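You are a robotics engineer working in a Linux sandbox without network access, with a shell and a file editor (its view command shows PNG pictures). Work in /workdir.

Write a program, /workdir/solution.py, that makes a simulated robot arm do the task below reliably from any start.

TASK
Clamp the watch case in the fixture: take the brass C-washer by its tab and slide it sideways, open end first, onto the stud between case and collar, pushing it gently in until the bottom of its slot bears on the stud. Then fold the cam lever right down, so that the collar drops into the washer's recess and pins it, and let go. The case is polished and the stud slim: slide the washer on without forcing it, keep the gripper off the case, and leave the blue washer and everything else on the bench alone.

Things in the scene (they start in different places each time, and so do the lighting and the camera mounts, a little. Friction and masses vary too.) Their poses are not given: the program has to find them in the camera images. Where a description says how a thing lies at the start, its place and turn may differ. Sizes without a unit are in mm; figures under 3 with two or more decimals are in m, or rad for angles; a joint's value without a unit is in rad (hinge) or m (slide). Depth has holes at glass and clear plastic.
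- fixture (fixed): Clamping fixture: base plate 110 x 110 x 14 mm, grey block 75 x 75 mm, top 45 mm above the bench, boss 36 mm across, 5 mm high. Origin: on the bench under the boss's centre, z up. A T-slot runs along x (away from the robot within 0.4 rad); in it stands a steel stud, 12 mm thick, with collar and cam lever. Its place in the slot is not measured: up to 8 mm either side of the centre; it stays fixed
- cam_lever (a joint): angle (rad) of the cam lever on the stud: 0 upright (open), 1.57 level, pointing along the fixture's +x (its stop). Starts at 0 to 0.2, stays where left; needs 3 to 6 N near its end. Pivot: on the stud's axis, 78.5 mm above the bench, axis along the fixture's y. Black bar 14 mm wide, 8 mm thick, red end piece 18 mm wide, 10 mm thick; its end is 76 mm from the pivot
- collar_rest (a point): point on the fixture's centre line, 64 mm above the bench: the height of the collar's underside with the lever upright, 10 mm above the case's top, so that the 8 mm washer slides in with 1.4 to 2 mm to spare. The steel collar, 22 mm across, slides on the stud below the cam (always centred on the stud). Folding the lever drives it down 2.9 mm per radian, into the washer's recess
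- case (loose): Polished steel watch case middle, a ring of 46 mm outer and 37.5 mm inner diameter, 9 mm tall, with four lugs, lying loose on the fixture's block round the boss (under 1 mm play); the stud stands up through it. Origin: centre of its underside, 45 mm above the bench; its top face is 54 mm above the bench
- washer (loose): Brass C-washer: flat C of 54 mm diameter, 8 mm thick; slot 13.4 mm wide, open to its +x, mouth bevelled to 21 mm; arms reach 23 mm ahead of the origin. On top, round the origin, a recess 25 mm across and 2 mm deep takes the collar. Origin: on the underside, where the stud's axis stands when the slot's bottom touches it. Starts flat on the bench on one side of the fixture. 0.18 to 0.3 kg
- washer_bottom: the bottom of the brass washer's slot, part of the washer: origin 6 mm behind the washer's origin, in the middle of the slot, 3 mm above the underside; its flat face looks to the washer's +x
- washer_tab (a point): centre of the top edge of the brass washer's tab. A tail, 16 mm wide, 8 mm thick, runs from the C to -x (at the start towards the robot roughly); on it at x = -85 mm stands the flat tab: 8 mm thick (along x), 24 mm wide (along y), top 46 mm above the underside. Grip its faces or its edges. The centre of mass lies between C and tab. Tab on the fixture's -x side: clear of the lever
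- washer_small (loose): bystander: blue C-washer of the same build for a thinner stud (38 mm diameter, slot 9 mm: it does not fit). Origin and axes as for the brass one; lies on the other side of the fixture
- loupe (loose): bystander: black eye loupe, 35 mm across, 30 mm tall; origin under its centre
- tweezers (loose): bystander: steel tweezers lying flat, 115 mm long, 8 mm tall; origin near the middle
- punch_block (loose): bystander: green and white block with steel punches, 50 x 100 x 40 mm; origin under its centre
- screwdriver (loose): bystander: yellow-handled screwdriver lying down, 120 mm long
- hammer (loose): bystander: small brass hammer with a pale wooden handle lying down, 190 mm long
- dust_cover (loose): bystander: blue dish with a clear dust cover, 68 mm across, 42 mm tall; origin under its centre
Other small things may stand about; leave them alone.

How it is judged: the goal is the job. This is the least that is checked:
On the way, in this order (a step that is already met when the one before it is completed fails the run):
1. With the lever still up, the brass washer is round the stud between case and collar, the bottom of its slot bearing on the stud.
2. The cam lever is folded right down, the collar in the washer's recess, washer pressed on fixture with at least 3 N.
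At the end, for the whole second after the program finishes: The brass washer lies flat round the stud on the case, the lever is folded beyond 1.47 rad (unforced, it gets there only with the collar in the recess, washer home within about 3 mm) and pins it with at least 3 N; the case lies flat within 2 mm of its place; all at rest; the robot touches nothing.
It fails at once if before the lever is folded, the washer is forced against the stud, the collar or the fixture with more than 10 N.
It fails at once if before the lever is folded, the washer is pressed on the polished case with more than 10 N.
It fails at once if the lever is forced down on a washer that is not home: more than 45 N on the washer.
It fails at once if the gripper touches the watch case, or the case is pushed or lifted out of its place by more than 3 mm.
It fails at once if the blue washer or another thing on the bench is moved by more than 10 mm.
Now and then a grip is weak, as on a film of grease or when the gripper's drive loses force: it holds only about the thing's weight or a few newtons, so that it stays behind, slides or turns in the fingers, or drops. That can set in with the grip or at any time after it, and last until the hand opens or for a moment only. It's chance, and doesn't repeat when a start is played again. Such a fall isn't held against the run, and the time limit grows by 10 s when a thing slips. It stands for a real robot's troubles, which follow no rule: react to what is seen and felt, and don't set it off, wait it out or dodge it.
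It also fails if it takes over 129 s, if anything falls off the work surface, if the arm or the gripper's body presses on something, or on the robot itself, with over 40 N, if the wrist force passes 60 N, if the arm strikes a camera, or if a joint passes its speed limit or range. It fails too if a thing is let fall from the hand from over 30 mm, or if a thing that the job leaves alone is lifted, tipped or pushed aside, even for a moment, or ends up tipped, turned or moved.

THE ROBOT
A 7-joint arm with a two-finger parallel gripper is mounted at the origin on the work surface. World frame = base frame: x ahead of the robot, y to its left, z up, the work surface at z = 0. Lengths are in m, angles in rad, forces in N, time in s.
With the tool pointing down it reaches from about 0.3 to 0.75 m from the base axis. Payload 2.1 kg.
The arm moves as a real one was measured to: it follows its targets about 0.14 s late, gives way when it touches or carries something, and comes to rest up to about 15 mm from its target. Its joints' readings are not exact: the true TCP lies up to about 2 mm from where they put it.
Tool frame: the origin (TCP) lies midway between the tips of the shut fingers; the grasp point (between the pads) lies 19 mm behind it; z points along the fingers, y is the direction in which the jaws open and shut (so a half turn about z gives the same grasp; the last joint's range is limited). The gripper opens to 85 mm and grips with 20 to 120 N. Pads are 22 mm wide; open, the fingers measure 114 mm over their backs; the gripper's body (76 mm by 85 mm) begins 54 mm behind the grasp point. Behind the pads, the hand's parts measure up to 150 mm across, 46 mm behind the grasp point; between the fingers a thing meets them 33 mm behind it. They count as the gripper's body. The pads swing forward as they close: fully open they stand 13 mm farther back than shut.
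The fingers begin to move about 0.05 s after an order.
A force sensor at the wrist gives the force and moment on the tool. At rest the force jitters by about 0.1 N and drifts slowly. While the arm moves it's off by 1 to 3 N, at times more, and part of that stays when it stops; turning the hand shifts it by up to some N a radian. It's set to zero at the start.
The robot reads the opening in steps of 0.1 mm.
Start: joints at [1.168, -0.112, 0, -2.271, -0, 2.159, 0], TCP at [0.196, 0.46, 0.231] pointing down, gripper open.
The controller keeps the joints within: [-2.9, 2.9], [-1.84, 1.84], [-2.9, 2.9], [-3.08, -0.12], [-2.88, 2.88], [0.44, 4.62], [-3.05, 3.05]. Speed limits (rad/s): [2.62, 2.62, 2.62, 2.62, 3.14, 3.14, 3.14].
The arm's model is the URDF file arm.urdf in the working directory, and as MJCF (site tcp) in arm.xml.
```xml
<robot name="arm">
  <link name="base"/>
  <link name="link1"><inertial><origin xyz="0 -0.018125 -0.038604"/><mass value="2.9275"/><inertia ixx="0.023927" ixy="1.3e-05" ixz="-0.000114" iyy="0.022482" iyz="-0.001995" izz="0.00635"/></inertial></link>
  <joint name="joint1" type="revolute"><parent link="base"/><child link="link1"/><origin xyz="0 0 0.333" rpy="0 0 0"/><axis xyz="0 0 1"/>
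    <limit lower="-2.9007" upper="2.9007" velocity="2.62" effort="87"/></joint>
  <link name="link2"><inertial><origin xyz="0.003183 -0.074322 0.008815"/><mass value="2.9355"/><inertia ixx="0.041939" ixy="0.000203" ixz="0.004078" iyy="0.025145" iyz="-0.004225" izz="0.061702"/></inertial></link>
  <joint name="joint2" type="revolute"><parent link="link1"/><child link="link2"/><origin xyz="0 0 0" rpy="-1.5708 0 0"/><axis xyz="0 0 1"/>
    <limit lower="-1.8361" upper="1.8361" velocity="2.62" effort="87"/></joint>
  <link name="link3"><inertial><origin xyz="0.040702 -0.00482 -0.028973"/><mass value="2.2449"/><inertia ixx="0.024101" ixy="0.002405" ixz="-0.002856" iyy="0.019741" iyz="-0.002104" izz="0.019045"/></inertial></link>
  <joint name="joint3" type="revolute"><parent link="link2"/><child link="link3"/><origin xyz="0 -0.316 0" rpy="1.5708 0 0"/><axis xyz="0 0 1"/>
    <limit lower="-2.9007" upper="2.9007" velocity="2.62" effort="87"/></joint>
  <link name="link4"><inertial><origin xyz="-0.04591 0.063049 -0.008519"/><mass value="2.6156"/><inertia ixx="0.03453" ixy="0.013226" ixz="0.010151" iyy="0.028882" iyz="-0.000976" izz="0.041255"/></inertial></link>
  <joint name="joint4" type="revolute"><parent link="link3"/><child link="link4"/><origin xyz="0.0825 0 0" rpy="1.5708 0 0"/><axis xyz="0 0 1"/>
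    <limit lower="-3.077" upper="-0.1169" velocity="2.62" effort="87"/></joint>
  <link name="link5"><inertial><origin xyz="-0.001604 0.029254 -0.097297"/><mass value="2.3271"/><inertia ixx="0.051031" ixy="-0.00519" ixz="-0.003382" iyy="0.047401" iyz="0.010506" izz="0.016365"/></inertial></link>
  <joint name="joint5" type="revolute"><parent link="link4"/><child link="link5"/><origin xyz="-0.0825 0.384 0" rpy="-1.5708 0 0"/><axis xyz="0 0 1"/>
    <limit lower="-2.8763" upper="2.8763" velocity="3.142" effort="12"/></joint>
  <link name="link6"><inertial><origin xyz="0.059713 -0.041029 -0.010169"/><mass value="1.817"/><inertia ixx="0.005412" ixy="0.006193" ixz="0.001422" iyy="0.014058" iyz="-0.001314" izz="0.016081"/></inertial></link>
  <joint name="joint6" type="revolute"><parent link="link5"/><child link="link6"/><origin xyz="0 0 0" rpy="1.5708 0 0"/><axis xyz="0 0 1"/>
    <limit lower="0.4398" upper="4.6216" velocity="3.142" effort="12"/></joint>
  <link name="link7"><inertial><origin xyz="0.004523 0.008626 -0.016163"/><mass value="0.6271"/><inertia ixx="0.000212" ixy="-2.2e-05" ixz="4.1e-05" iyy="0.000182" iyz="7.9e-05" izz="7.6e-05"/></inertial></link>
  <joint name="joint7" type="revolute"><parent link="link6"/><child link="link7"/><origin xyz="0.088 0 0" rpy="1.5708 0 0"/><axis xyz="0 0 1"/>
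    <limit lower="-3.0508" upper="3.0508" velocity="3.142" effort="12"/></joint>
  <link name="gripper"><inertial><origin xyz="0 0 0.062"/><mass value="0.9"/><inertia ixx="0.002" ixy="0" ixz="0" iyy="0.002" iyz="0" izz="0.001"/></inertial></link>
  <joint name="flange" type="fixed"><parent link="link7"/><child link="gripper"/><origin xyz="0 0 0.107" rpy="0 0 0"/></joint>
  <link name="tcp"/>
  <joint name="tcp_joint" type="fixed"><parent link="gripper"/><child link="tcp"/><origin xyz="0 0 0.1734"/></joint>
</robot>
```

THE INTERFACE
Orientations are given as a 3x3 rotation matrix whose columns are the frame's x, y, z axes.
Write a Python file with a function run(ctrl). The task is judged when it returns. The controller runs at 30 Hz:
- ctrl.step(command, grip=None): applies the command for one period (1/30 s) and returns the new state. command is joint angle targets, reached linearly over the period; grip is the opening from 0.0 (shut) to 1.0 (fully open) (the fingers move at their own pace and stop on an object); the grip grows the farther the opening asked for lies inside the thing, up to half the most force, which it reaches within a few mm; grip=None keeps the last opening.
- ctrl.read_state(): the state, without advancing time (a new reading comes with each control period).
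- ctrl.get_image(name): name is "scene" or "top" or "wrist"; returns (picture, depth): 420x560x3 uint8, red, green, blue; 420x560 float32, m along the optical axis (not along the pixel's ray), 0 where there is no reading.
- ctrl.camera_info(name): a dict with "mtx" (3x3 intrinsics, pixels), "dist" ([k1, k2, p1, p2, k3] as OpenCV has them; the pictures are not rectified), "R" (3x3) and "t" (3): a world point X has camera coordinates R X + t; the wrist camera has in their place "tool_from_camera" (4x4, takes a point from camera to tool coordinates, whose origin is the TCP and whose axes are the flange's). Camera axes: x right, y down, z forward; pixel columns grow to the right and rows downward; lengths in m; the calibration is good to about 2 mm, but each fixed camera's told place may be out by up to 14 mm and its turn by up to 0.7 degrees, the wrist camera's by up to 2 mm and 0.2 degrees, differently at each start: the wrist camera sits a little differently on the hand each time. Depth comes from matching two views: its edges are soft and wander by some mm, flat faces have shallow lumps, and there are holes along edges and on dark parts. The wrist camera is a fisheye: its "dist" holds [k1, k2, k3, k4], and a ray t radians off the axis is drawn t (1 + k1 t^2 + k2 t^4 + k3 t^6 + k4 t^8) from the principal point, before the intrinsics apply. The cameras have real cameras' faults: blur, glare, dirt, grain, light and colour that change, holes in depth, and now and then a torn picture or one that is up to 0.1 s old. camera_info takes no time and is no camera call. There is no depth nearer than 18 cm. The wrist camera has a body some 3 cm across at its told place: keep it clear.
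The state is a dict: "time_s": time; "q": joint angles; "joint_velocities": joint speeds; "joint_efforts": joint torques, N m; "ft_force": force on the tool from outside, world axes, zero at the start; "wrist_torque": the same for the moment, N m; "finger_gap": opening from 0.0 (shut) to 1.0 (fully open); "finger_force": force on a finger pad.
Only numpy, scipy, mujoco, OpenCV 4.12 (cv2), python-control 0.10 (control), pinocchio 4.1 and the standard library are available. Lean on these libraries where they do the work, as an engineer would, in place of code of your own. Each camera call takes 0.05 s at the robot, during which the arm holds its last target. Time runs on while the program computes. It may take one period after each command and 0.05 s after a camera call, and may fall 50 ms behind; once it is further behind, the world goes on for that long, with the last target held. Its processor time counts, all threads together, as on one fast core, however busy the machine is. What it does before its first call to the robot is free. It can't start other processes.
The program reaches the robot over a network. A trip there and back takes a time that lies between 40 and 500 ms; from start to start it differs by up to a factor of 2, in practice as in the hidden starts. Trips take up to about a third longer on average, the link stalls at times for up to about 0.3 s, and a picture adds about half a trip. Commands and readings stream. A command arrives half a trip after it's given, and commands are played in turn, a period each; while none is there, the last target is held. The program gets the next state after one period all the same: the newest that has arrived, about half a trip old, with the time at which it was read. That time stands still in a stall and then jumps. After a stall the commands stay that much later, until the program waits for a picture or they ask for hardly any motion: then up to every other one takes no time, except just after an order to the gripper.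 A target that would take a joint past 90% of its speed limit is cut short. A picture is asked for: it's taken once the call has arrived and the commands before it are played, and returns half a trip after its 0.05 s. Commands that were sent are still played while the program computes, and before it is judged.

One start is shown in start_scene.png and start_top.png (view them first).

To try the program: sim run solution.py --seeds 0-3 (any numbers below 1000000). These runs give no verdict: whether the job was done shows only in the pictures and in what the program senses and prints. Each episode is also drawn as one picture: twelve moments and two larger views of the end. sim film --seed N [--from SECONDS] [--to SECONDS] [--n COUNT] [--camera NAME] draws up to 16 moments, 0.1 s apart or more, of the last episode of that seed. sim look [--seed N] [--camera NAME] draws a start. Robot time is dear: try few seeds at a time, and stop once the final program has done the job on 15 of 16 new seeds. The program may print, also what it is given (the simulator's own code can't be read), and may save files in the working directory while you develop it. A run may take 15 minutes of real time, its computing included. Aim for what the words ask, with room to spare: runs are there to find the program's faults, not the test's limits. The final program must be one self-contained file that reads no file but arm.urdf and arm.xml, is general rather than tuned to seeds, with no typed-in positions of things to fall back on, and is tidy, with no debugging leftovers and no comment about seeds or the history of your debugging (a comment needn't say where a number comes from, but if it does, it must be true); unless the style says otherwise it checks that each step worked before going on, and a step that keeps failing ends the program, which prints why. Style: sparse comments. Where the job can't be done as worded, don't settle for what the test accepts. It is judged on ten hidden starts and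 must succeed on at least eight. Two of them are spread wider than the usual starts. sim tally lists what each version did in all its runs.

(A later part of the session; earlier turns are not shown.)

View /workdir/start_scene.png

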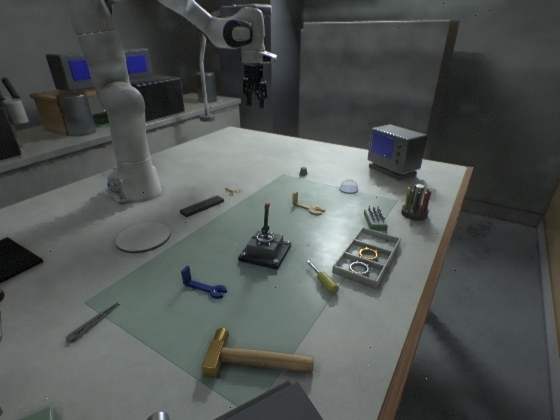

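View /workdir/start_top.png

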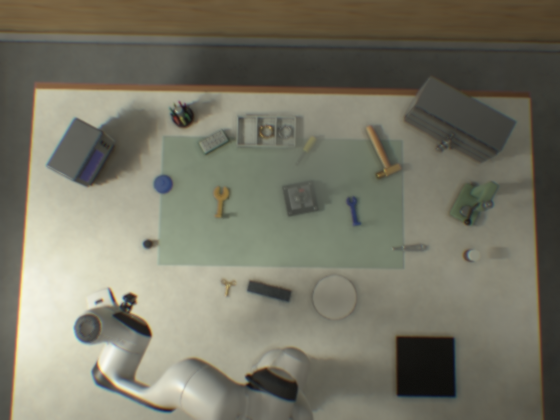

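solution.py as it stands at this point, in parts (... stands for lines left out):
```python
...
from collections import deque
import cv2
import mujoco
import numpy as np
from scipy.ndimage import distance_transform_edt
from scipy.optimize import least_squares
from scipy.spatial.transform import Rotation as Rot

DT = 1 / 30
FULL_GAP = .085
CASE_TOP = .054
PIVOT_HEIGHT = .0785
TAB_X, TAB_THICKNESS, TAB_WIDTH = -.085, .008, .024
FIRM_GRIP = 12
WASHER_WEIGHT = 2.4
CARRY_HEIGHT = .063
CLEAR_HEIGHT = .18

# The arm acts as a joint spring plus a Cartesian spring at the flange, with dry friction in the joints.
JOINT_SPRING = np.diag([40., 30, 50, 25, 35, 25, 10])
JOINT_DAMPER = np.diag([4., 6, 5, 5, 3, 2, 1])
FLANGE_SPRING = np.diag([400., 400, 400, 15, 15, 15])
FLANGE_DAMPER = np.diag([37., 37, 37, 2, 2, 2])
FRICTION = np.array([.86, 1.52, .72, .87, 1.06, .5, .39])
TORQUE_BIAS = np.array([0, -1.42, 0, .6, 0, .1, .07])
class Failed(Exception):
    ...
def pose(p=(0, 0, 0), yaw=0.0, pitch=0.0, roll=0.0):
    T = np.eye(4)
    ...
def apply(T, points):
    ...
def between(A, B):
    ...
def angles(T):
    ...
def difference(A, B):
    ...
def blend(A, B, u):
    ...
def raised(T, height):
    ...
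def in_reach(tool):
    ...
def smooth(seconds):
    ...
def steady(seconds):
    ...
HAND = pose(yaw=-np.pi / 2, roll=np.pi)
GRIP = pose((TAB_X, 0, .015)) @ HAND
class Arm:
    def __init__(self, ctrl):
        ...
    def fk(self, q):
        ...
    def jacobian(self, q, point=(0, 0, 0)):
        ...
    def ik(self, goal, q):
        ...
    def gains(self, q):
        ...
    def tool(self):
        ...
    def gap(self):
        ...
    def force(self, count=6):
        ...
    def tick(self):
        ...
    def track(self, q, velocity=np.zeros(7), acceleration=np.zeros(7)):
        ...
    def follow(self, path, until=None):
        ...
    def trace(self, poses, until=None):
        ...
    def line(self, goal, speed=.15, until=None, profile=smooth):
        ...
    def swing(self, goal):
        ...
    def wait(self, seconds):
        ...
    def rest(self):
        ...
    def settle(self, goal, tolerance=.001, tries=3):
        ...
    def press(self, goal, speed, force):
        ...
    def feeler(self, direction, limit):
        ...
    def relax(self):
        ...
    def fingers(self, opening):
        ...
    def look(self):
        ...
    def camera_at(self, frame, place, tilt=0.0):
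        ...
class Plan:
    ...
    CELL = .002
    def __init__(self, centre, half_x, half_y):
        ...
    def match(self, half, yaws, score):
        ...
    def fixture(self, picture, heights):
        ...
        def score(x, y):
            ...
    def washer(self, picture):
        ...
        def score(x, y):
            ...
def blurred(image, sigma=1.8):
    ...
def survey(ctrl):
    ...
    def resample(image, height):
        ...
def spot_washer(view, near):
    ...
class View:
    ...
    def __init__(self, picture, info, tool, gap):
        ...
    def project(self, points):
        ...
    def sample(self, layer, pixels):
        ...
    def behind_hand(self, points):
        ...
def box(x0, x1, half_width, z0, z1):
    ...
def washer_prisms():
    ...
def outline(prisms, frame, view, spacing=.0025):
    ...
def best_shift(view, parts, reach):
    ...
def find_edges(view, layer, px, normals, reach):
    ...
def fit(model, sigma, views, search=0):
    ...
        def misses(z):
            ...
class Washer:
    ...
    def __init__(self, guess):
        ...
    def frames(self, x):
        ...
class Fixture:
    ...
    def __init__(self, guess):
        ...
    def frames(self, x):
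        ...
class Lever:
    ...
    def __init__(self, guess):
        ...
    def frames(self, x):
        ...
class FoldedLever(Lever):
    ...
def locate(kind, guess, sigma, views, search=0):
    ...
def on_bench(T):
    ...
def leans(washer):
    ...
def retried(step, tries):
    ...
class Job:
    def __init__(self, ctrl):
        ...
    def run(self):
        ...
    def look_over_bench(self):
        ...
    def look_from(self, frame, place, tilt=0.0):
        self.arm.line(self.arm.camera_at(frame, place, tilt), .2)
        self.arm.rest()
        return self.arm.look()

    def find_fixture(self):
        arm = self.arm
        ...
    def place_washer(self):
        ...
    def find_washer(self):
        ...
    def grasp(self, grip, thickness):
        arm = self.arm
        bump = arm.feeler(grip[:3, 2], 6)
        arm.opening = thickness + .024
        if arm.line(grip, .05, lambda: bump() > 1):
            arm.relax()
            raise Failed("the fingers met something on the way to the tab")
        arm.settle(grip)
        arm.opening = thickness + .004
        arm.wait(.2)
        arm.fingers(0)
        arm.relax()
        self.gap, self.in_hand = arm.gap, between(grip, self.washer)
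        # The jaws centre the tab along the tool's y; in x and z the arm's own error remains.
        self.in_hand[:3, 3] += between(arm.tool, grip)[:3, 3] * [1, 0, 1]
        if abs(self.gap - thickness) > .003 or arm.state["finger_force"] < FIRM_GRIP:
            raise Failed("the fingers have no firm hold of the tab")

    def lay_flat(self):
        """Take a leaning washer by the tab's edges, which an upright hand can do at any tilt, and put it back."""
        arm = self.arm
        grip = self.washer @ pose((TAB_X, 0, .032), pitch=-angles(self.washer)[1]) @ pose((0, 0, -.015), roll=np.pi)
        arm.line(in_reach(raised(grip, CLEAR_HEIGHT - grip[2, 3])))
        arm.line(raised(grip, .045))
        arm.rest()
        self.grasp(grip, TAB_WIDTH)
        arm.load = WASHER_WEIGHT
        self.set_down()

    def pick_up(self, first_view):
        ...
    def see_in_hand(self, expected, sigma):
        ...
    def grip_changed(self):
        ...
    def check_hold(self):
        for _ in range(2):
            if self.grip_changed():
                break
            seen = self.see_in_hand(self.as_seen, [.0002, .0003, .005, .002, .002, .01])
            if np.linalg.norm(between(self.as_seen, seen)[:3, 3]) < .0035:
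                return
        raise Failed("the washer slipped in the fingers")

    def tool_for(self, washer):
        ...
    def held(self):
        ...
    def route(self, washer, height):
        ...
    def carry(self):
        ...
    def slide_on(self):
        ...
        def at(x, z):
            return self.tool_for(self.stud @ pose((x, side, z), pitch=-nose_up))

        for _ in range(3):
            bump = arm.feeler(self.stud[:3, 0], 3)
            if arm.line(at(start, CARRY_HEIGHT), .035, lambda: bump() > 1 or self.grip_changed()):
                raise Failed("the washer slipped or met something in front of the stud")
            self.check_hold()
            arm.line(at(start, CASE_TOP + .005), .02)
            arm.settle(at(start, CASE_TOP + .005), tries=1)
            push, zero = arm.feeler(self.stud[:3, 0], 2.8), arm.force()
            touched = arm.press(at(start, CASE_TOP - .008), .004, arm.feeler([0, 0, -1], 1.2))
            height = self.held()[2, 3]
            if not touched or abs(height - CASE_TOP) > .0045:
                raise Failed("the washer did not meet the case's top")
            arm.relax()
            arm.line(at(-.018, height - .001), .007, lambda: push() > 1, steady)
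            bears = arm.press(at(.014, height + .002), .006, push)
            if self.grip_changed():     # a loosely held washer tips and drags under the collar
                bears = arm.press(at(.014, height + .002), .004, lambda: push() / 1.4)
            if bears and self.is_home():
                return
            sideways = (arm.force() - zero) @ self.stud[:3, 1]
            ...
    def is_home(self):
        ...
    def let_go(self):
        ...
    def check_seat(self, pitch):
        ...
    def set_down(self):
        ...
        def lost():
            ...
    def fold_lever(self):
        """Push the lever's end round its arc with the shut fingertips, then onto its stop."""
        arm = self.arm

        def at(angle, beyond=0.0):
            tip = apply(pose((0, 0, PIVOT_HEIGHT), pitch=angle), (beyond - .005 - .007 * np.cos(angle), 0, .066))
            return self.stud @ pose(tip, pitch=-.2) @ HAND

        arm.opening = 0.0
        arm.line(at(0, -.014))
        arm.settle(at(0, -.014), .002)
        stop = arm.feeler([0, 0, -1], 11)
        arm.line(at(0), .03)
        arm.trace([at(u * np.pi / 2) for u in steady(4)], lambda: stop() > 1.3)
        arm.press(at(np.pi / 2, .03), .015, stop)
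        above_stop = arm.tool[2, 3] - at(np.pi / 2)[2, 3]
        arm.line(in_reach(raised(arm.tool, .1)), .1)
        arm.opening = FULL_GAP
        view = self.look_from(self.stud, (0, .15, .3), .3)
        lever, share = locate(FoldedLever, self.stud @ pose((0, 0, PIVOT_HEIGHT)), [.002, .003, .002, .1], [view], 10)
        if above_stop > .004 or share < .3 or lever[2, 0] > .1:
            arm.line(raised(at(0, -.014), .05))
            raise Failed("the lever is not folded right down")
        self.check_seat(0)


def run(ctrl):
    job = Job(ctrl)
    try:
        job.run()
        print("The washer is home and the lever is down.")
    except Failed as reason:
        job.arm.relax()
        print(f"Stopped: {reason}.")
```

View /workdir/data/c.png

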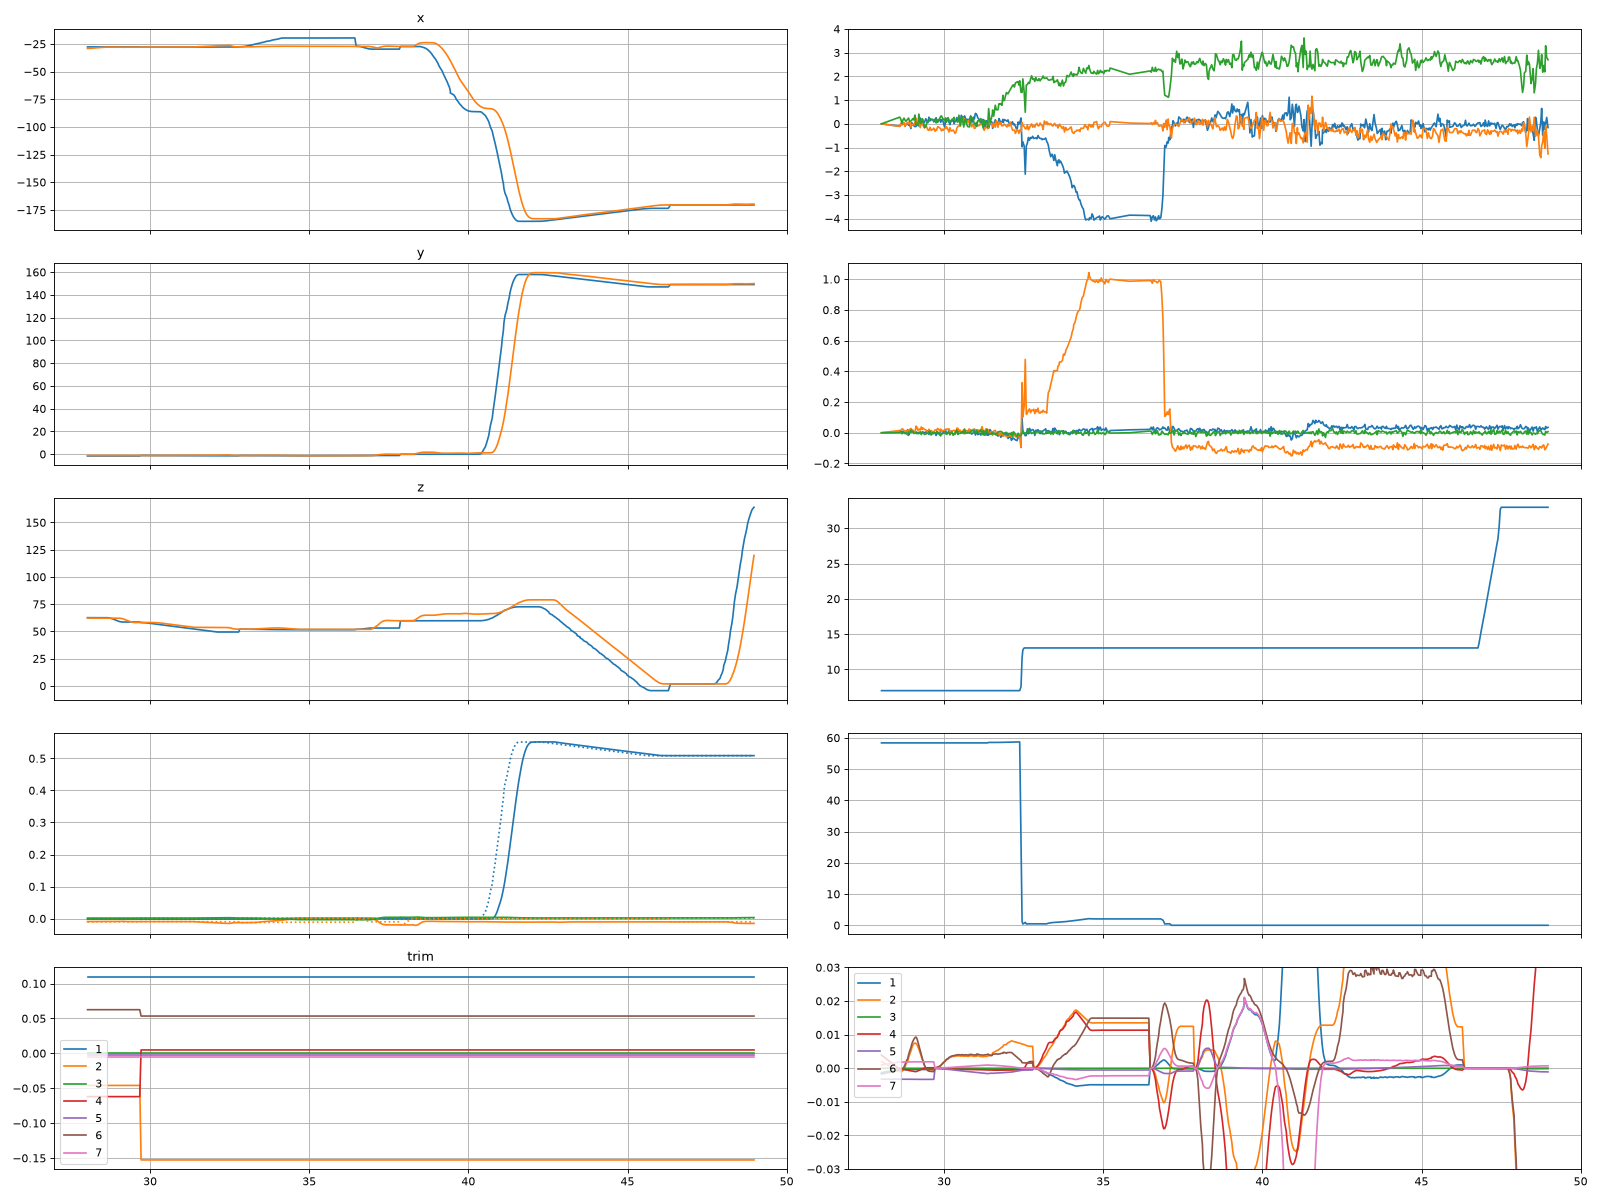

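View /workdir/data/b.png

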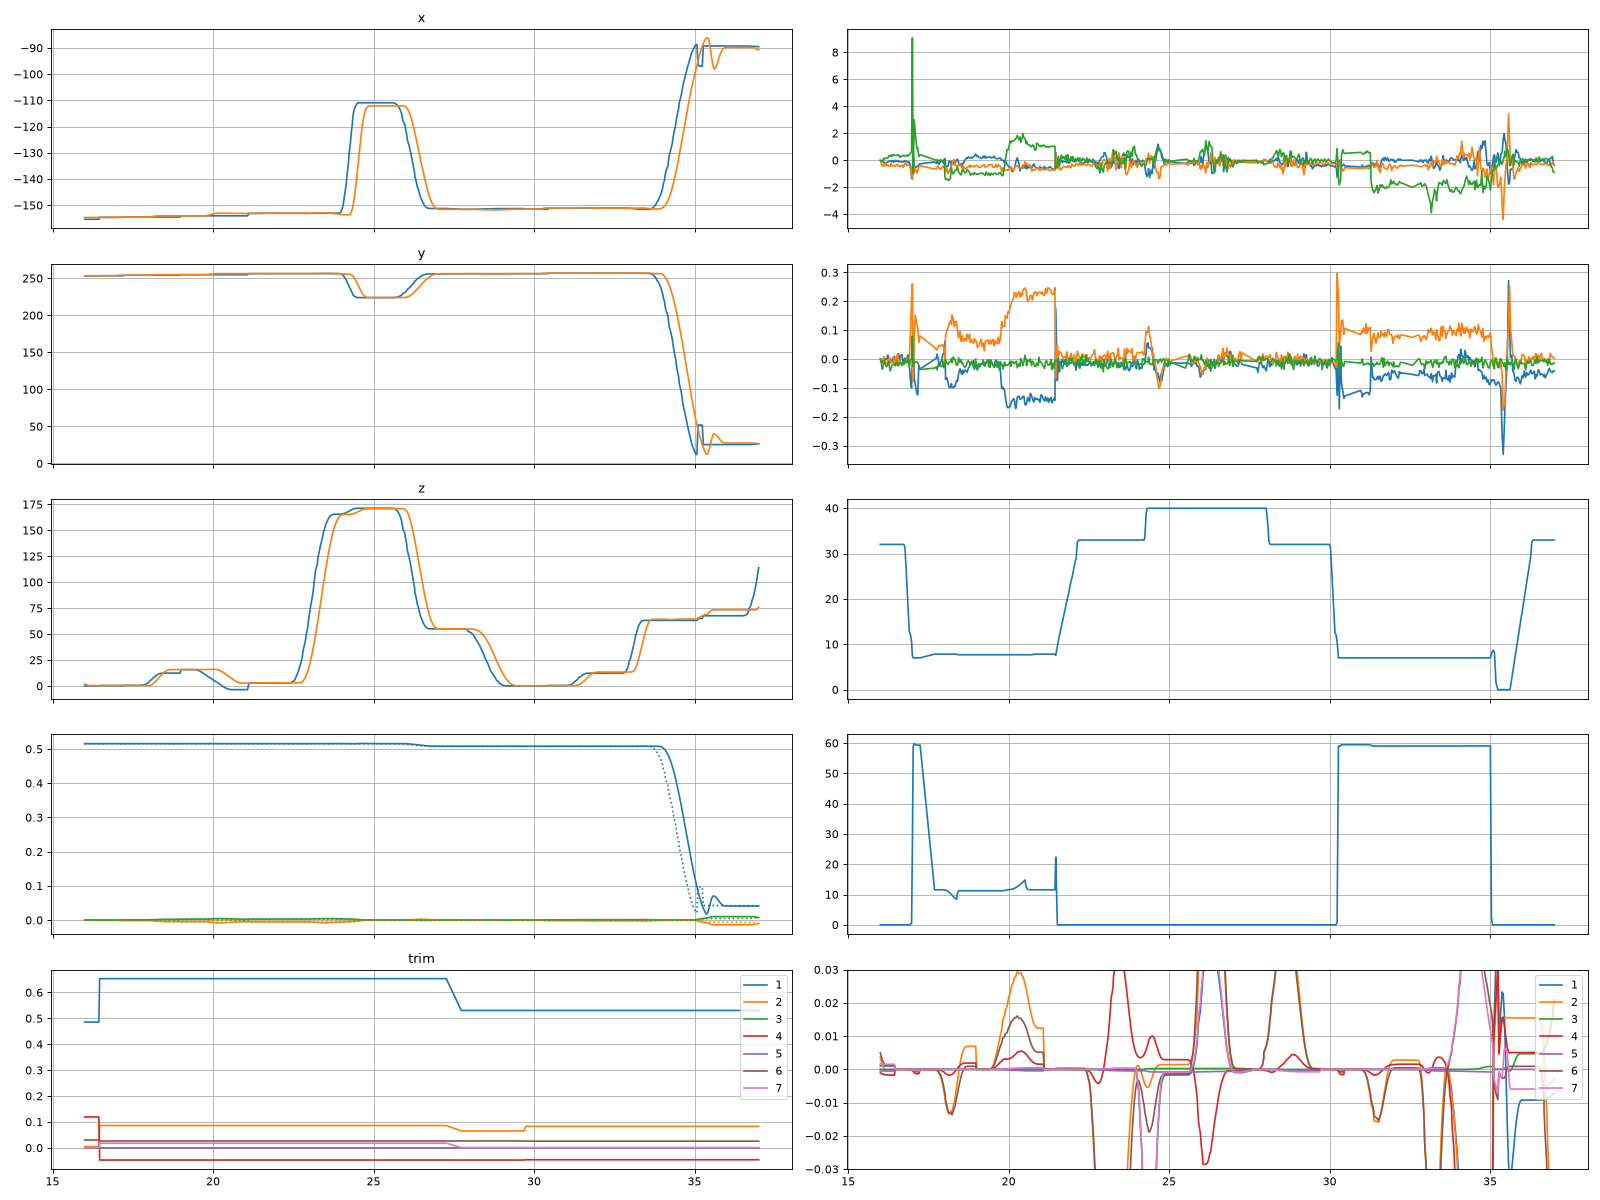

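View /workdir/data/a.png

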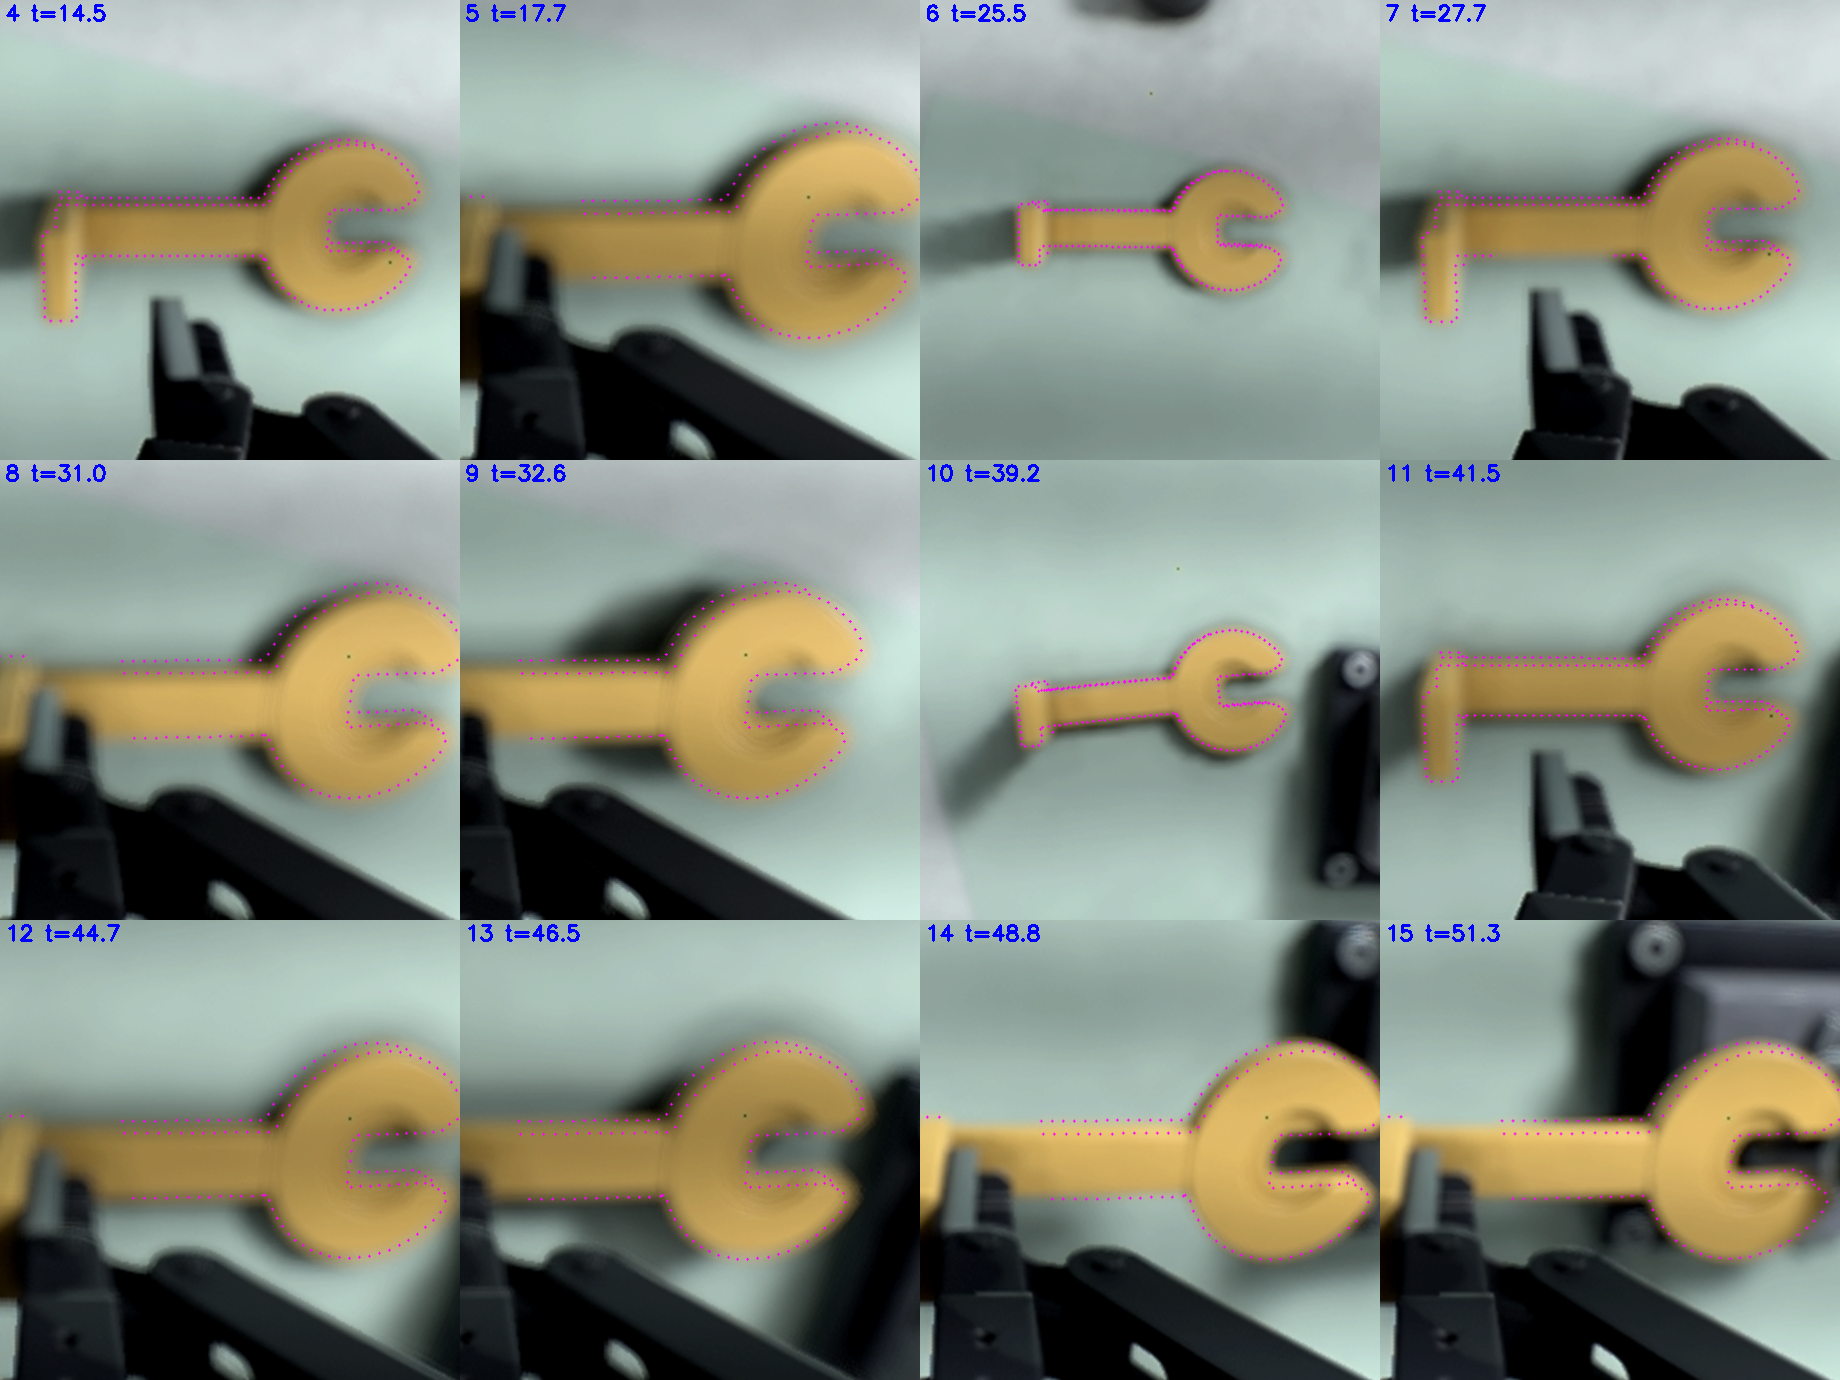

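```bash
cd /workdir; python - <<'E'
s=open('solution.py').read()
def rep(a,b,n=1):
    global s
    assert s.count(a)==n,a
    s=s.replace(a,b)
rep("FIRM_GRIP = 12","FIRM_GRIP = 48")
rep('''            if np.linalg.norm(between(self.as_seen, seen)[:3, 3]) < .0035:''','''            if -.0035 < between(self.as_seen, seen)[2, 3] < .006:''')
rep("if not touched or abs(height - CASE_TOP) > .0045:","if not touched or not -.0045 < height - CASE_TOP < .007:")
rep('''            return
        arm.relax()

        def lost''','''            return
        arm.rest()
        arm.relax()

        def lost''')
rep('''lambda: bump() > 1):
            arm.relax()''','''lambda: bump() > 1):
            arm.rest()
            arm.relax()''')
rep('''            if bears and self.is_home():
''','''            if bears and self.is_home():
                print(f"The washer bears on the stud with {push() * SEATING_FORCE:.1f} N.")
''')
rep("arm.feeler(self.stud[:3, 0], 2.8)","arm.feeler(self.stud[:3, 0], SEATING_FORCE)")
rep("FIRM_GRIP = 48\n","FIRM_GRIP = 48\nSEATING_FORCE = 2.8\n")
rep('''        self.check_seat(0)
''','''        self.check_seat(0)
        print(f"The lever is down, its end {above_stop * 1000:+.1f} mm from level, and the washer is clamped.")
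''')
rep('''        print("The washer is home and the lever is down.")
''','')
rep('''        job.arm.relax()
''','''        job.arm.rest()
        job.arm.relax()
''')
open('solution.py','w').write(s)
E
sed -n '/^class Arm/,/^# --.*rough/p;/^# ---.*the job/,$p' solution.py; awk 'length>120' solution.py
```

```text
class Arm:
    def __init__(self, ctrl):
        self.ctrl = ctrl
        self.model = mujoco.MjModel.from_xml_path("arm.xml")
        self.data = mujoco.MjData(self.model)
        self.state = ctrl.read_state()
        self.history = deque([self.state], maxlen=60)
        self.reference = self.state["q"].copy()
        self.command = self.reference.copy()
        self.sliding = np.zeros(7)
        self.trim = np.zeros(7)
        self.load = 0.0
        self.opening = FULL_GAP

    def fk(self, q):
        self.data.qpos[:] = q
        mujoco.mj_kinematics(self.model, self.data)
        T = np.eye(4)
        T[:3, :3], T[:3, 3] = self.data.site_xmat[0].reshape(3, 3), self.data.site_xpos[0]
        return T

    def jacobian(self, q, point=(0, 0, 0)):
        point, J = apply(self.fk(q), point), np.zeros((6, 7))
        mujoco.mj_comPos(self.model, self.data)
        mujoco.mj_jac(self.model, self.data, J[:3], J[3:], point, self.model.nbody - 1)
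        return J

    def ik(self, goal, q):
        q, free = q.copy(), [0, 1, 3, 4, 5, 6]
        for _ in range(60):
            error = difference(self.fk(q), goal)
            if np.abs(error).max() < 1e-6:
                return q
            J = self.jacobian(q)[:, free]
            dq = np.linalg.solve(J.T @ J + 1e-6 * np.eye(6), J.T @ error)
            q[free] += dq / max(1, np.abs(dq).max() / .3)
            q = np.clip(q, self.model.jnt_range[:, 0] + .06, self.model.jnt_range[:, 1] - .06)
        raise Failed(f"the arm cannot reach {goal[:3, 3].round(3)}")

    def gains(self, q):
        J = self.jacobian(q, (0, 0, -.1734))
        return JOINT_SPRING + J.T @ FLANGE_SPRING @ J, JOINT_DAMPER + J.T @ FLANGE_DAMPER @ J

    @property
    def tool(self):
        return self.fk(self.state["q"])

    @property
    def gap(self):
        return self.state["finger_gap"] * FULL_GAP

    def force(self, count=6):
        return np.mean([s["ft_force"] for s in list(self.history)[-count:]], 0)

    def tick(self):
        self.state = self.ctrl.step(self.command, self.opening / FULL_GAP)
        self.history.append(self.state)

    def track(self, q, velocity=np.zeros(7), acceleration=np.zeros(7)):
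        """Command the target at which the arm's springs supply the torque that the motion needs."""
        speed = np.abs(velocity).max()
        if speed > 1e-5:
            self.sliding += np.clip(np.tanh(velocity / (.02 * speed)) - self.sliding, -.5, .5)
        spring, damper = self.gains(q)
        inertial = np.zeros(7)
        mujoco.mj_crb(self.model, self.data)
        mujoco.mj_mulM(self.model, self.data, inertial, acceleration)
        torque = (TORQUE_BIAS + self.trim + FRICTION * self.sliding + damper @ velocity + inertial
                  + self.load * self.jacobian(q, (0, -.046, 0))[2])
        self.reference, self.command = q, q + np.linalg.solve(spring, torque)
        self.tick()

    def follow(self, path, until=None):
        """Play a list of joint positions; True if `until` stopped it early."""
        path = np.vstack([self.reference, path, path[-1], path[-1]])
        velocity = np.gradient(path, DT, axis=0)
        acceleration = np.gradient(velocity, DT, axis=0)
        for sample in zip(path[1:], velocity[1:], acceleration[1:]):
            self.track(*sample)
            if until and until():
                self.track(self.reference)
                return True
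        self.track(self.reference)
        return False

    def trace(self, poses, until=None):
        path = [self.reference]
        for T in poses:
            path.append(self.ik(T, path[-1]))
        return self.follow(path[1:], until)

    def line(self, goal, speed=.15, until=None, profile=smooth):
        start = self.fk(self.reference)
        step = difference(start, goal)
        seconds = .35 + max(np.linalg.norm(step[:3]) / speed, np.linalg.norm(step[3:]) / .7)
        return self.trace([blend(start, goal, u) for u in profile(seconds)], until)

    def swing(self, goal):
        step = self.ik(goal, self.reference) - self.reference
        self.follow(self.reference + np.outer(smooth(.6 + np.abs(step).max() / .9), step))
        self.rest()

    def wait(self, seconds):
        for _ in range(round(seconds / DT)):
            self.tick()

    def rest(self):
        self.wait(.4)
        for _ in range(45):
            earlier = [s for s in self.history if s["time_s"] < self.state["time_s"] - .12]
            if earlier and np.abs(earlier[-1]["q"] - self.state["q"]).max() < 3e-4:
                return
            self.tick()

    def settle(self, goal, tolerance=.001, tries=3):
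        """In free air: learn the torque that is missing and close what is left of the way."""
        for attempt in range(tries + 1):
            self.rest()
            q = self.state["q"]
            missing = self.gains(q)[0] @ (self.reference - q)
            self.trim = np.clip(self.trim + missing * (np.abs(self.sliding) > .7), -1, 1)
            error = difference(self.tool, goal)
            self.reference = q.copy()
            if attempt == tries or max(np.linalg.norm(error[:3]), .15 * np.linalg.norm(error[3:])) < tolerance:
                return
            self.line(goal, .03)

    def press(self, goal, speed, force):
        """Creep towards the goal until `force()` reaches 1 and lasts at rest."""
        for _ in range(4):
            stopped = self.line(goal, speed, lambda: force() > 1, steady)
            self.rest()
            if force() > .7 or not stopped:
                break
        return force() > .4

    def feeler(self, direction, limit):
        """A function that gives the force against `direction`, counted from now, as a share of `limit`."""
        zero = self.force()
        return lambda: (zero - self.force(3)) @ direction / limit

    def relax(self):
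        self.reference = self.state["q"].copy()
        self.sliding[:] = 0
        self.track(self.reference)

    def fingers(self, opening):
        self.opening = opening
        self.wait(.5)
        for _ in range(45):
            earlier = [s for s in self.history if s["time_s"] < self.state["time_s"] - .15]
            if earlier and abs(earlier[-1]["finger_gap"] - self.state["finger_gap"]) < .002:
                return
            self.tick()

    def look(self):
        picture, _ = self.ctrl.get_image("wrist")
        self.tick()
        return View(picture, self.ctrl.camera_info("wrist"), self.tool, self.gap)

    def camera_at(self, frame, place, tilt=0.0):
        """The tool pose that puts the wrist camera at a place in a part's frame."""
        mount = self.ctrl.camera_info("wrist")["tool_from_camera"][:3, 3]
        return in_reach(frame @ pose(place, roll=-tilt) @ HAND @ pose(-mount))


# ---------------------------------------------------------------- rough places, by template matching
# ---------------------------------------------------------------- the job

def on_bench(T):
    return pose((*T[:2, 3], 0), angles(T)[0])


def leans(washer):
    return washer[2, 3] > .007 or washer[2, 2] < np.cos(.08)


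def retried(step, tries):
    for attempt in range(tries):
        try:
            return step()
        except Failed as reason:
            if attempt == tries - 1:
                raise
            print(f"Trying again: {reason}.")


class Job:
    def __init__(self, ctrl):
        self.ctrl, self.arm = ctrl, Arm(ctrl)
        self.fixture = self.stud = None
        self.washer = None      # where it was last seen
        self.spot = None        # its first place, known to be free
        self.in_hand = None     # its pose in the tool frame
        self.as_seen = None     # the same as the camera saw it, for telling slips
        self.gap = None         # the opening at which the fingers took hold
        self.parking = self.arm.tool

    def run(self):
        retried(self.find_fixture, 4)
        retried(self.place_washer, 5)
        retried(self.fold_lever, 3)

    def look_over_bench(self):
        if np.linalg.norm(difference(self.arm.tool, self.parking)[:3]) > .05:
            self.arm.swing(self.parking)
        (fixture, fixture_score), (self.washer, washer_score) = survey(self.ctrl)
        if fixture_score < .55 or washer_score < .6:
            raise Failed("the top camera does not show the fixture and the brass washer")
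        return fixture

    def look_from(self, frame, place, tilt=0.0):
        self.arm.line(self.arm.camera_at(frame, place, tilt), .2)
        self.arm.rest()
        return self.arm.look()

    def find_fixture(self):
        arm = self.arm
        fixture = self.look_over_bench()
        arm.swing(arm.camera_at(fixture, (0, .02, .36)))
        fixture, share = locate(Fixture, fixture, [.03, .03, .002, .1], [arm.look()], 50)
        if share < .45:
            raise Failed("the fixture's outline is not clear")
        side = self.look_from(fixture, (0, .18, .28), .5)
        above = self.look_from(fixture, (0, 0, .33))
        fixture, share = locate(Fixture, on_bench(fixture), [.003, .003, .002, .02], [above], 6)
        if share < .45:
            raise Failed("the fixture's outline is not clear")
        self.fixture = on_bench(fixture)
        base, _ = locate(Fixture, self.fixture, [.002, .002, .0005, .003], [side])
        pivot = base @ pose((0, 0, PIVOT_HEIGHT), pitch=.1)
        pivot, share = locate(Lever, pivot, [.008, .003, .003, .1], [side], 20)
        along = between(base, pivot)[0, 3]
        if share < .4 or abs(along) > .013:
            raise Failed("the lever's outline is not clear")
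        self.stud = self.fixture @ pose((np.clip(along, -.008, .008), 0, 0))

    def place_washer(self):
        try:
            view = self.find_washer()
            if leans(self.washer):
                self.lay_flat()
                view = self.find_washer()
            self.pick_up(view)
            self.carry()
            self.slide_on()
            self.let_go()
        except Failed:
            self.set_down()
            raise

    def find_washer(self):
        """Look from above. After a fall the washer may lean on the fixture, which takes a second view."""
        arm = self.arm
        if arm.tool[2, 3] < CLEAR_HEIGHT - .01:
            arm.line(in_reach(raised(arm.tool, CLEAR_HEIGHT - arm.tool[2, 3])))
        arm.opening = .04
        above = self.look_from(on_bench(self.washer), (-.05, .02, .33))
        guess, score = spot_washer(above, apply(self.washer, (-.03, 0, 0)))
        if score < .55:
            self.look_over_bench()
            arm.swing(arm.camera_at(self.washer, (-.05, .02, .33)))
            raise Failed("the brass washer is not where it was last seen")
        views, sigma, leanings = [above], [.005, .005, .002, .05, 0, 0], [(0, 0)]
        if self.spot is not None and np.linalg.norm(between(self.fixture, guess)[:2, 3]) < .1:
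            views.append(self.look_from(guess, (-.06, .1, .33)))
            sigma, leanings = [.01, .01, .01, .1, .1, .1], [(0, 0), (.012, -.14), (.026, -.3), (.04, -.47), (.057, -.1)]
        eye = above.camera[:3, 3]
        guesses = [pose((eye - guess[:3, 3]) * z / eye[2]) @ guess @ pose(pitch=pitch) for z, pitch in leanings]
        washer, share = max((locate(Washer, g, sigma, views, 8) for g in guesses), key=lambda found: found[1])
        if share < .4:
            raise Failed("the brass washer's outline is not clear")
        self.washer = washer
        if self.spot is None:
            self.spot = on_bench(washer)
        return above

    def grasp(self, grip, thickness):
        arm = self.arm
        bump = arm.feeler(grip[:3, 2], 6)
        arm.opening = thickness + .024
        if arm.line(grip, .05, lambda: bump() > 1):
            arm.rest()
            arm.relax()
            raise Failed("the fingers met something on the way to the tab")
        arm.settle(grip)
        arm.opening = thickness + .004
        arm.wait(.2)
        arm.fingers(0)
        arm.relax()
        self.gap, self.in_hand = arm.gap, between(grip, self.washer)
        # The jaws centre the tab along the tool's y; in x and z the arm's own error remains.
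        self.in_hand[:3, 3] += between(arm.tool, grip)[:3, 3] * [1, 0, 1]
        if abs(self.gap - thickness) > .003 or arm.state["finger_force"] < FIRM_GRIP:
            raise Failed("the fingers have no firm hold of the tab")

    def lay_flat(self):
        """Take a leaning washer by the tab's edges, which an upright hand can do at any tilt, and put it back."""
        arm = self.arm
        grip = self.washer @ pose((TAB_X, 0, .032), pitch=-angles(self.washer)[1]) @ pose((0, 0, -.015), roll=np.pi)
        arm.line(in_reach(raised(grip, CLEAR_HEIGHT - grip[2, 3])))
        arm.line(raised(grip, .045))
        arm.rest()
        self.grasp(grip, TAB_WIDTH)
        arm.load = WASHER_WEIGHT
        self.set_down()

    def pick_up(self, first_view):
        """Grip the tab's faces, so that the pads set the washer's pitch and yaw, and try the hold."""
        arm = self.arm
        if leans(self.washer):
            raise Failed("the washer does not lie flat")
        hover = raised(on_bench(self.washer), .055) @ GRIP
        arm.line(hover)
        arm.settle(hover, .003)
        washer, share = locate(Washer, on_bench(self.washer), [.005, .005, .002, .05, 0, 0], [first_view, arm.look()])
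        if share < .4:
            raise Failed("the brass washer's outline is not clear")
        self.washer = on_bench(washer)
        self.grasp(self.washer @ GRIP, TAB_THICKNESS)
        self.as_seen = self.see_in_hand(self.in_hand, [.002, .002, .001, .003, .003, .003])
        arm.load = WASHER_WEIGHT
        arm.line(raised(arm.tool, .012), .03)
        arm.rest()
        self.check_hold()

    def see_in_hand(self, expected, sigma):
        for _ in range(3):
            view = self.arm.look()
            washer, share = locate(Washer, view.tool @ expected, sigma, [view])
            if share > .4:
                return between(view.tool, washer)
        raise Failed("the washer is not where it should be in the fingers")

    def grip_changed(self):
        return abs(self.arm.gap - self.gap) > .0012 or self.arm.state["finger_force"] < FIRM_GRIP

    def check_hold(self):
        for _ in range(2):
            if self.grip_changed():
                break
            seen = self.see_in_hand(self.as_seen, [.0002, .0003, .005, .002, .002, .01])
            if -.0035 < between(self.as_seen, seen)[2, 3] < .006:
                return
        raise Failed("the washer slipped in the fingers")

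    def tool_for(self, washer):
        return washer @ np.linalg.inv(self.in_hand)

    def held(self):
        return self.arm.tool @ self.in_hand

    def route(self, washer, height):
        """Level poses from above `washer` round the fixture to its -x side."""
        x, y = between(self.fixture, washer)[:2, 3]
        corner = [self.fixture @ pose((-.085, np.sign(y) * .1, 0))] if x > -.085 and abs(y) > .1 else []
        return [raised(T, height) for T in (on_bench(washer), *corner, self.fixture @ pose((-.085, 0, 0)))]

    def carry(self):
        for washer in self.route(self.washer, CARRY_HEIGHT):
            goal = in_reach(self.tool_for(washer))
            if self.arm.line(goal, until=self.grip_changed):
                raise Failed("the washer slipped on the way")
        self.arm.settle(goal, .003)
        self.check_hold()

    def slide_on(self):
        """Feel for the case's top with the washer's arms, then slide along it until the stud stops the washer."""
        arm = self.arm
        start = max(-.034, -.039 - between(self.fixture, self.stud)[0, 3])
        side, nose_up = 0.0, .01

        def at(x, z):
            return self.tool_for(self.stud @ pose((x, side, z), pitch=-nose_up))

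        for _ in range(3):
            bump = arm.feeler(self.stud[:3, 0], 3)
            if arm.line(at(start, CARRY_HEIGHT), .035, lambda: bump() > 1 or self.grip_changed()):
                raise Failed("the washer slipped or met something in front of the stud")
            self.check_hold()
            arm.line(at(start, CASE_TOP + .005), .02)
            arm.settle(at(start, CASE_TOP + .005), tries=1)
            push, zero = arm.feeler(self.stud[:3, 0], SEATING_FORCE), arm.force()
            touched = arm.press(at(start, CASE_TOP - .008), .004, arm.feeler([0, 0, -1], 1.2))
            height = self.held()[2, 3]
            if not touched or not -.0045 < height - CASE_TOP < .007:
                raise Failed("the washer did not meet the case's top")
            arm.relax()
            arm.line(at(-.018, height - .001), .007, lambda: push() > 1, steady)
            bears = arm.press(at(.014, height + .002), .006, push)
            if self.grip_changed():     # a loosely held washer tips and drags under the collar
                bears = arm.press(at(.014, height + .002), .004, lambda: push() / 1.4)
            if bears and self.is_home():
                print(f"The washer bears on the stud with {push() * SEATING_FORCE:.1f} N.")
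                return
            sideways = (arm.force() - zero) @ self.stud[:3, 1]
            side = np.clip(between(self.stud, self.held())[1, 3] + np.clip(sideways / 1000, -.002, .002), -.006, .006)
            arm.relax()
            arm.line(at(start - .002, height + .001), .015)
            arm.rest()
        raise Failed("the washer does not slide home on the stud")

    def is_home(self):
        for _ in range(2):
            washer, share = locate(Washer, self.held(), [.005, .002, .001, .01, .02, .005], [self.arm.look()], 10)
            if share > .3 and abs(between(self.stud, washer)[0, 3]) < .0045:
                self.washer = washer
                return True
        return False

    def let_go(self):
        """Open slowly while still pushing, so that the washer tips gently until its recess catches the collar."""
        arm = self.arm
        pushing, resting = arm.reference, arm.state["q"].copy()
        for u in np.linspace(0, 1, 66):
            arm.opening, arm.load = .005 + .021 * u, WASHER_WEIGHT * (1 - u)
            arm.track(pushing + (resting - pushing) * min(1, 1.5 * u))
        arm.relax()
        arm.fingers(.034)
        arm.line(raised(arm.tool, .065), .06)
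        arm.rest()
        self.stud = self.stud @ pose((between(self.stud, self.washer)[0, 3], 0, 0))
        self.check_seat(-.12)

    def check_seat(self, pitch):
        guess = self.stud @ pose((0, 0, CASE_TOP - .025 * pitch), pitch=pitch)
        for _ in range(3):
            self.washer, share = locate(Washer, guess, [.005, .002, .001, .05, .02, .005], [self.arm.look()], 10)
            if share > .3 and np.abs(between(self.stud, self.washer)[:2, 3]).max() < .0045:
                return
        raise Failed("the washer is not home on the stud")

    def set_down(self):
        """Put a washer that is still in the fingers back on the bench, and let go of it."""
        arm = self.arm
        if arm.opening > 0:
            return
        arm.rest()
        arm.relax()

        def lost():
            return arm.gap < .003

        held = self.held()
        if held[2, 3] > .025 or held[2, 2] < np.cos(.08):
            x, y, z = between(self.fixture, held)[:3, 3]
            way = self.route(self.spot, CARRY_HEIGHT + .01)[::-1]
            if x > -.08 and abs(y) < .03 and z > .05:
                level = pose((0, 0, np.clip(z, CASE_TOP + .001, CARRY_HEIGHT))) @ on_bench(held)
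                way = [level, level @ pose((-.085 - x, 0, 0))] + way[1:]
            else:
                beside = abs(y) > .1 and y * between(self.fixture, self.spot)[1, 3] > 0
                way = [raised(on_bench(held @ pose((-.015, 0, 0))), CARRY_HEIGHT + .01)] + (way[-1:] if beside else way)
            for washer, speed in zip(way, (.05, .04, .15, .15)):
                if lost() or arm.line(in_reach(self.tool_for(washer)), speed, lost):
                    break
            held = self.held()
        if not lost():
            arm.rest()
            ground = arm.feeler([0, 0, -1], 4.5)
            arm.line(self.tool_for(raised(on_bench(held), -.004)), .025, lambda: ground() > 1 or lost(), steady)
            arm.rest()
        self.washer, arm.load = self.held(), 0.0
        arm.relax()
        for opening in np.linspace(arm.gap, self.gap + .022, 20):
            arm.opening = opening
            arm.tick()
        arm.fingers(self.gap + .026)

    def fold_lever(self):
        """Push the lever's end round its arc with the shut fingertips, then onto its stop."""
        arm = self.arm

        def at(angle, beyond=0.0):
            tip = apply(pose((0, 0, PIVOT_HEIGHT), pitch=angle), (beyond - .005 - .007 * np.cos(angle), 0, .066))
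            return self.stud @ pose(tip, pitch=-.2) @ HAND

        arm.opening = 0.0
        arm.line(at(0, -.014))
        arm.settle(at(0, -.014), .002)
        stop = arm.feeler([0, 0, -1], 11)
        arm.line(at(0), .03)
        arm.trace([at(u * np.pi / 2) for u in steady(4)], lambda: stop() > 1.3)
        arm.press(at(np.pi / 2, .03), .015, stop)
        above_stop = arm.tool[2, 3] - at(np.pi / 2)[2, 3]
        arm.line(in_reach(raised(arm.tool, .1)), .1)
        arm.opening = FULL_GAP
        view = self.look_from(self.stud, (0, .15, .3), .3)
        lever, share = locate(FoldedLever, self.stud @ pose((0, 0, PIVOT_HEIGHT)), [.002, .003, .002, .1], [view], 10)
        if above_stop > .004 or share < .3 or lever[2, 0] > .1:
            arm.line(raised(at(0, -.014), .05))
            raise Failed("the lever is not folded right down")
        self.check_seat(0)
        print(f"The lever is down, its end {above_stop * 1000:+.1f} mm from level, and the washer is clamped.")


def run(ctrl):
    job = Job(ctrl)
    try:
        job.run()
    except Failed as reason:
        job.arm.rest()
        job.arm.relax()
        print(f"Stopped: {reason}.")
```

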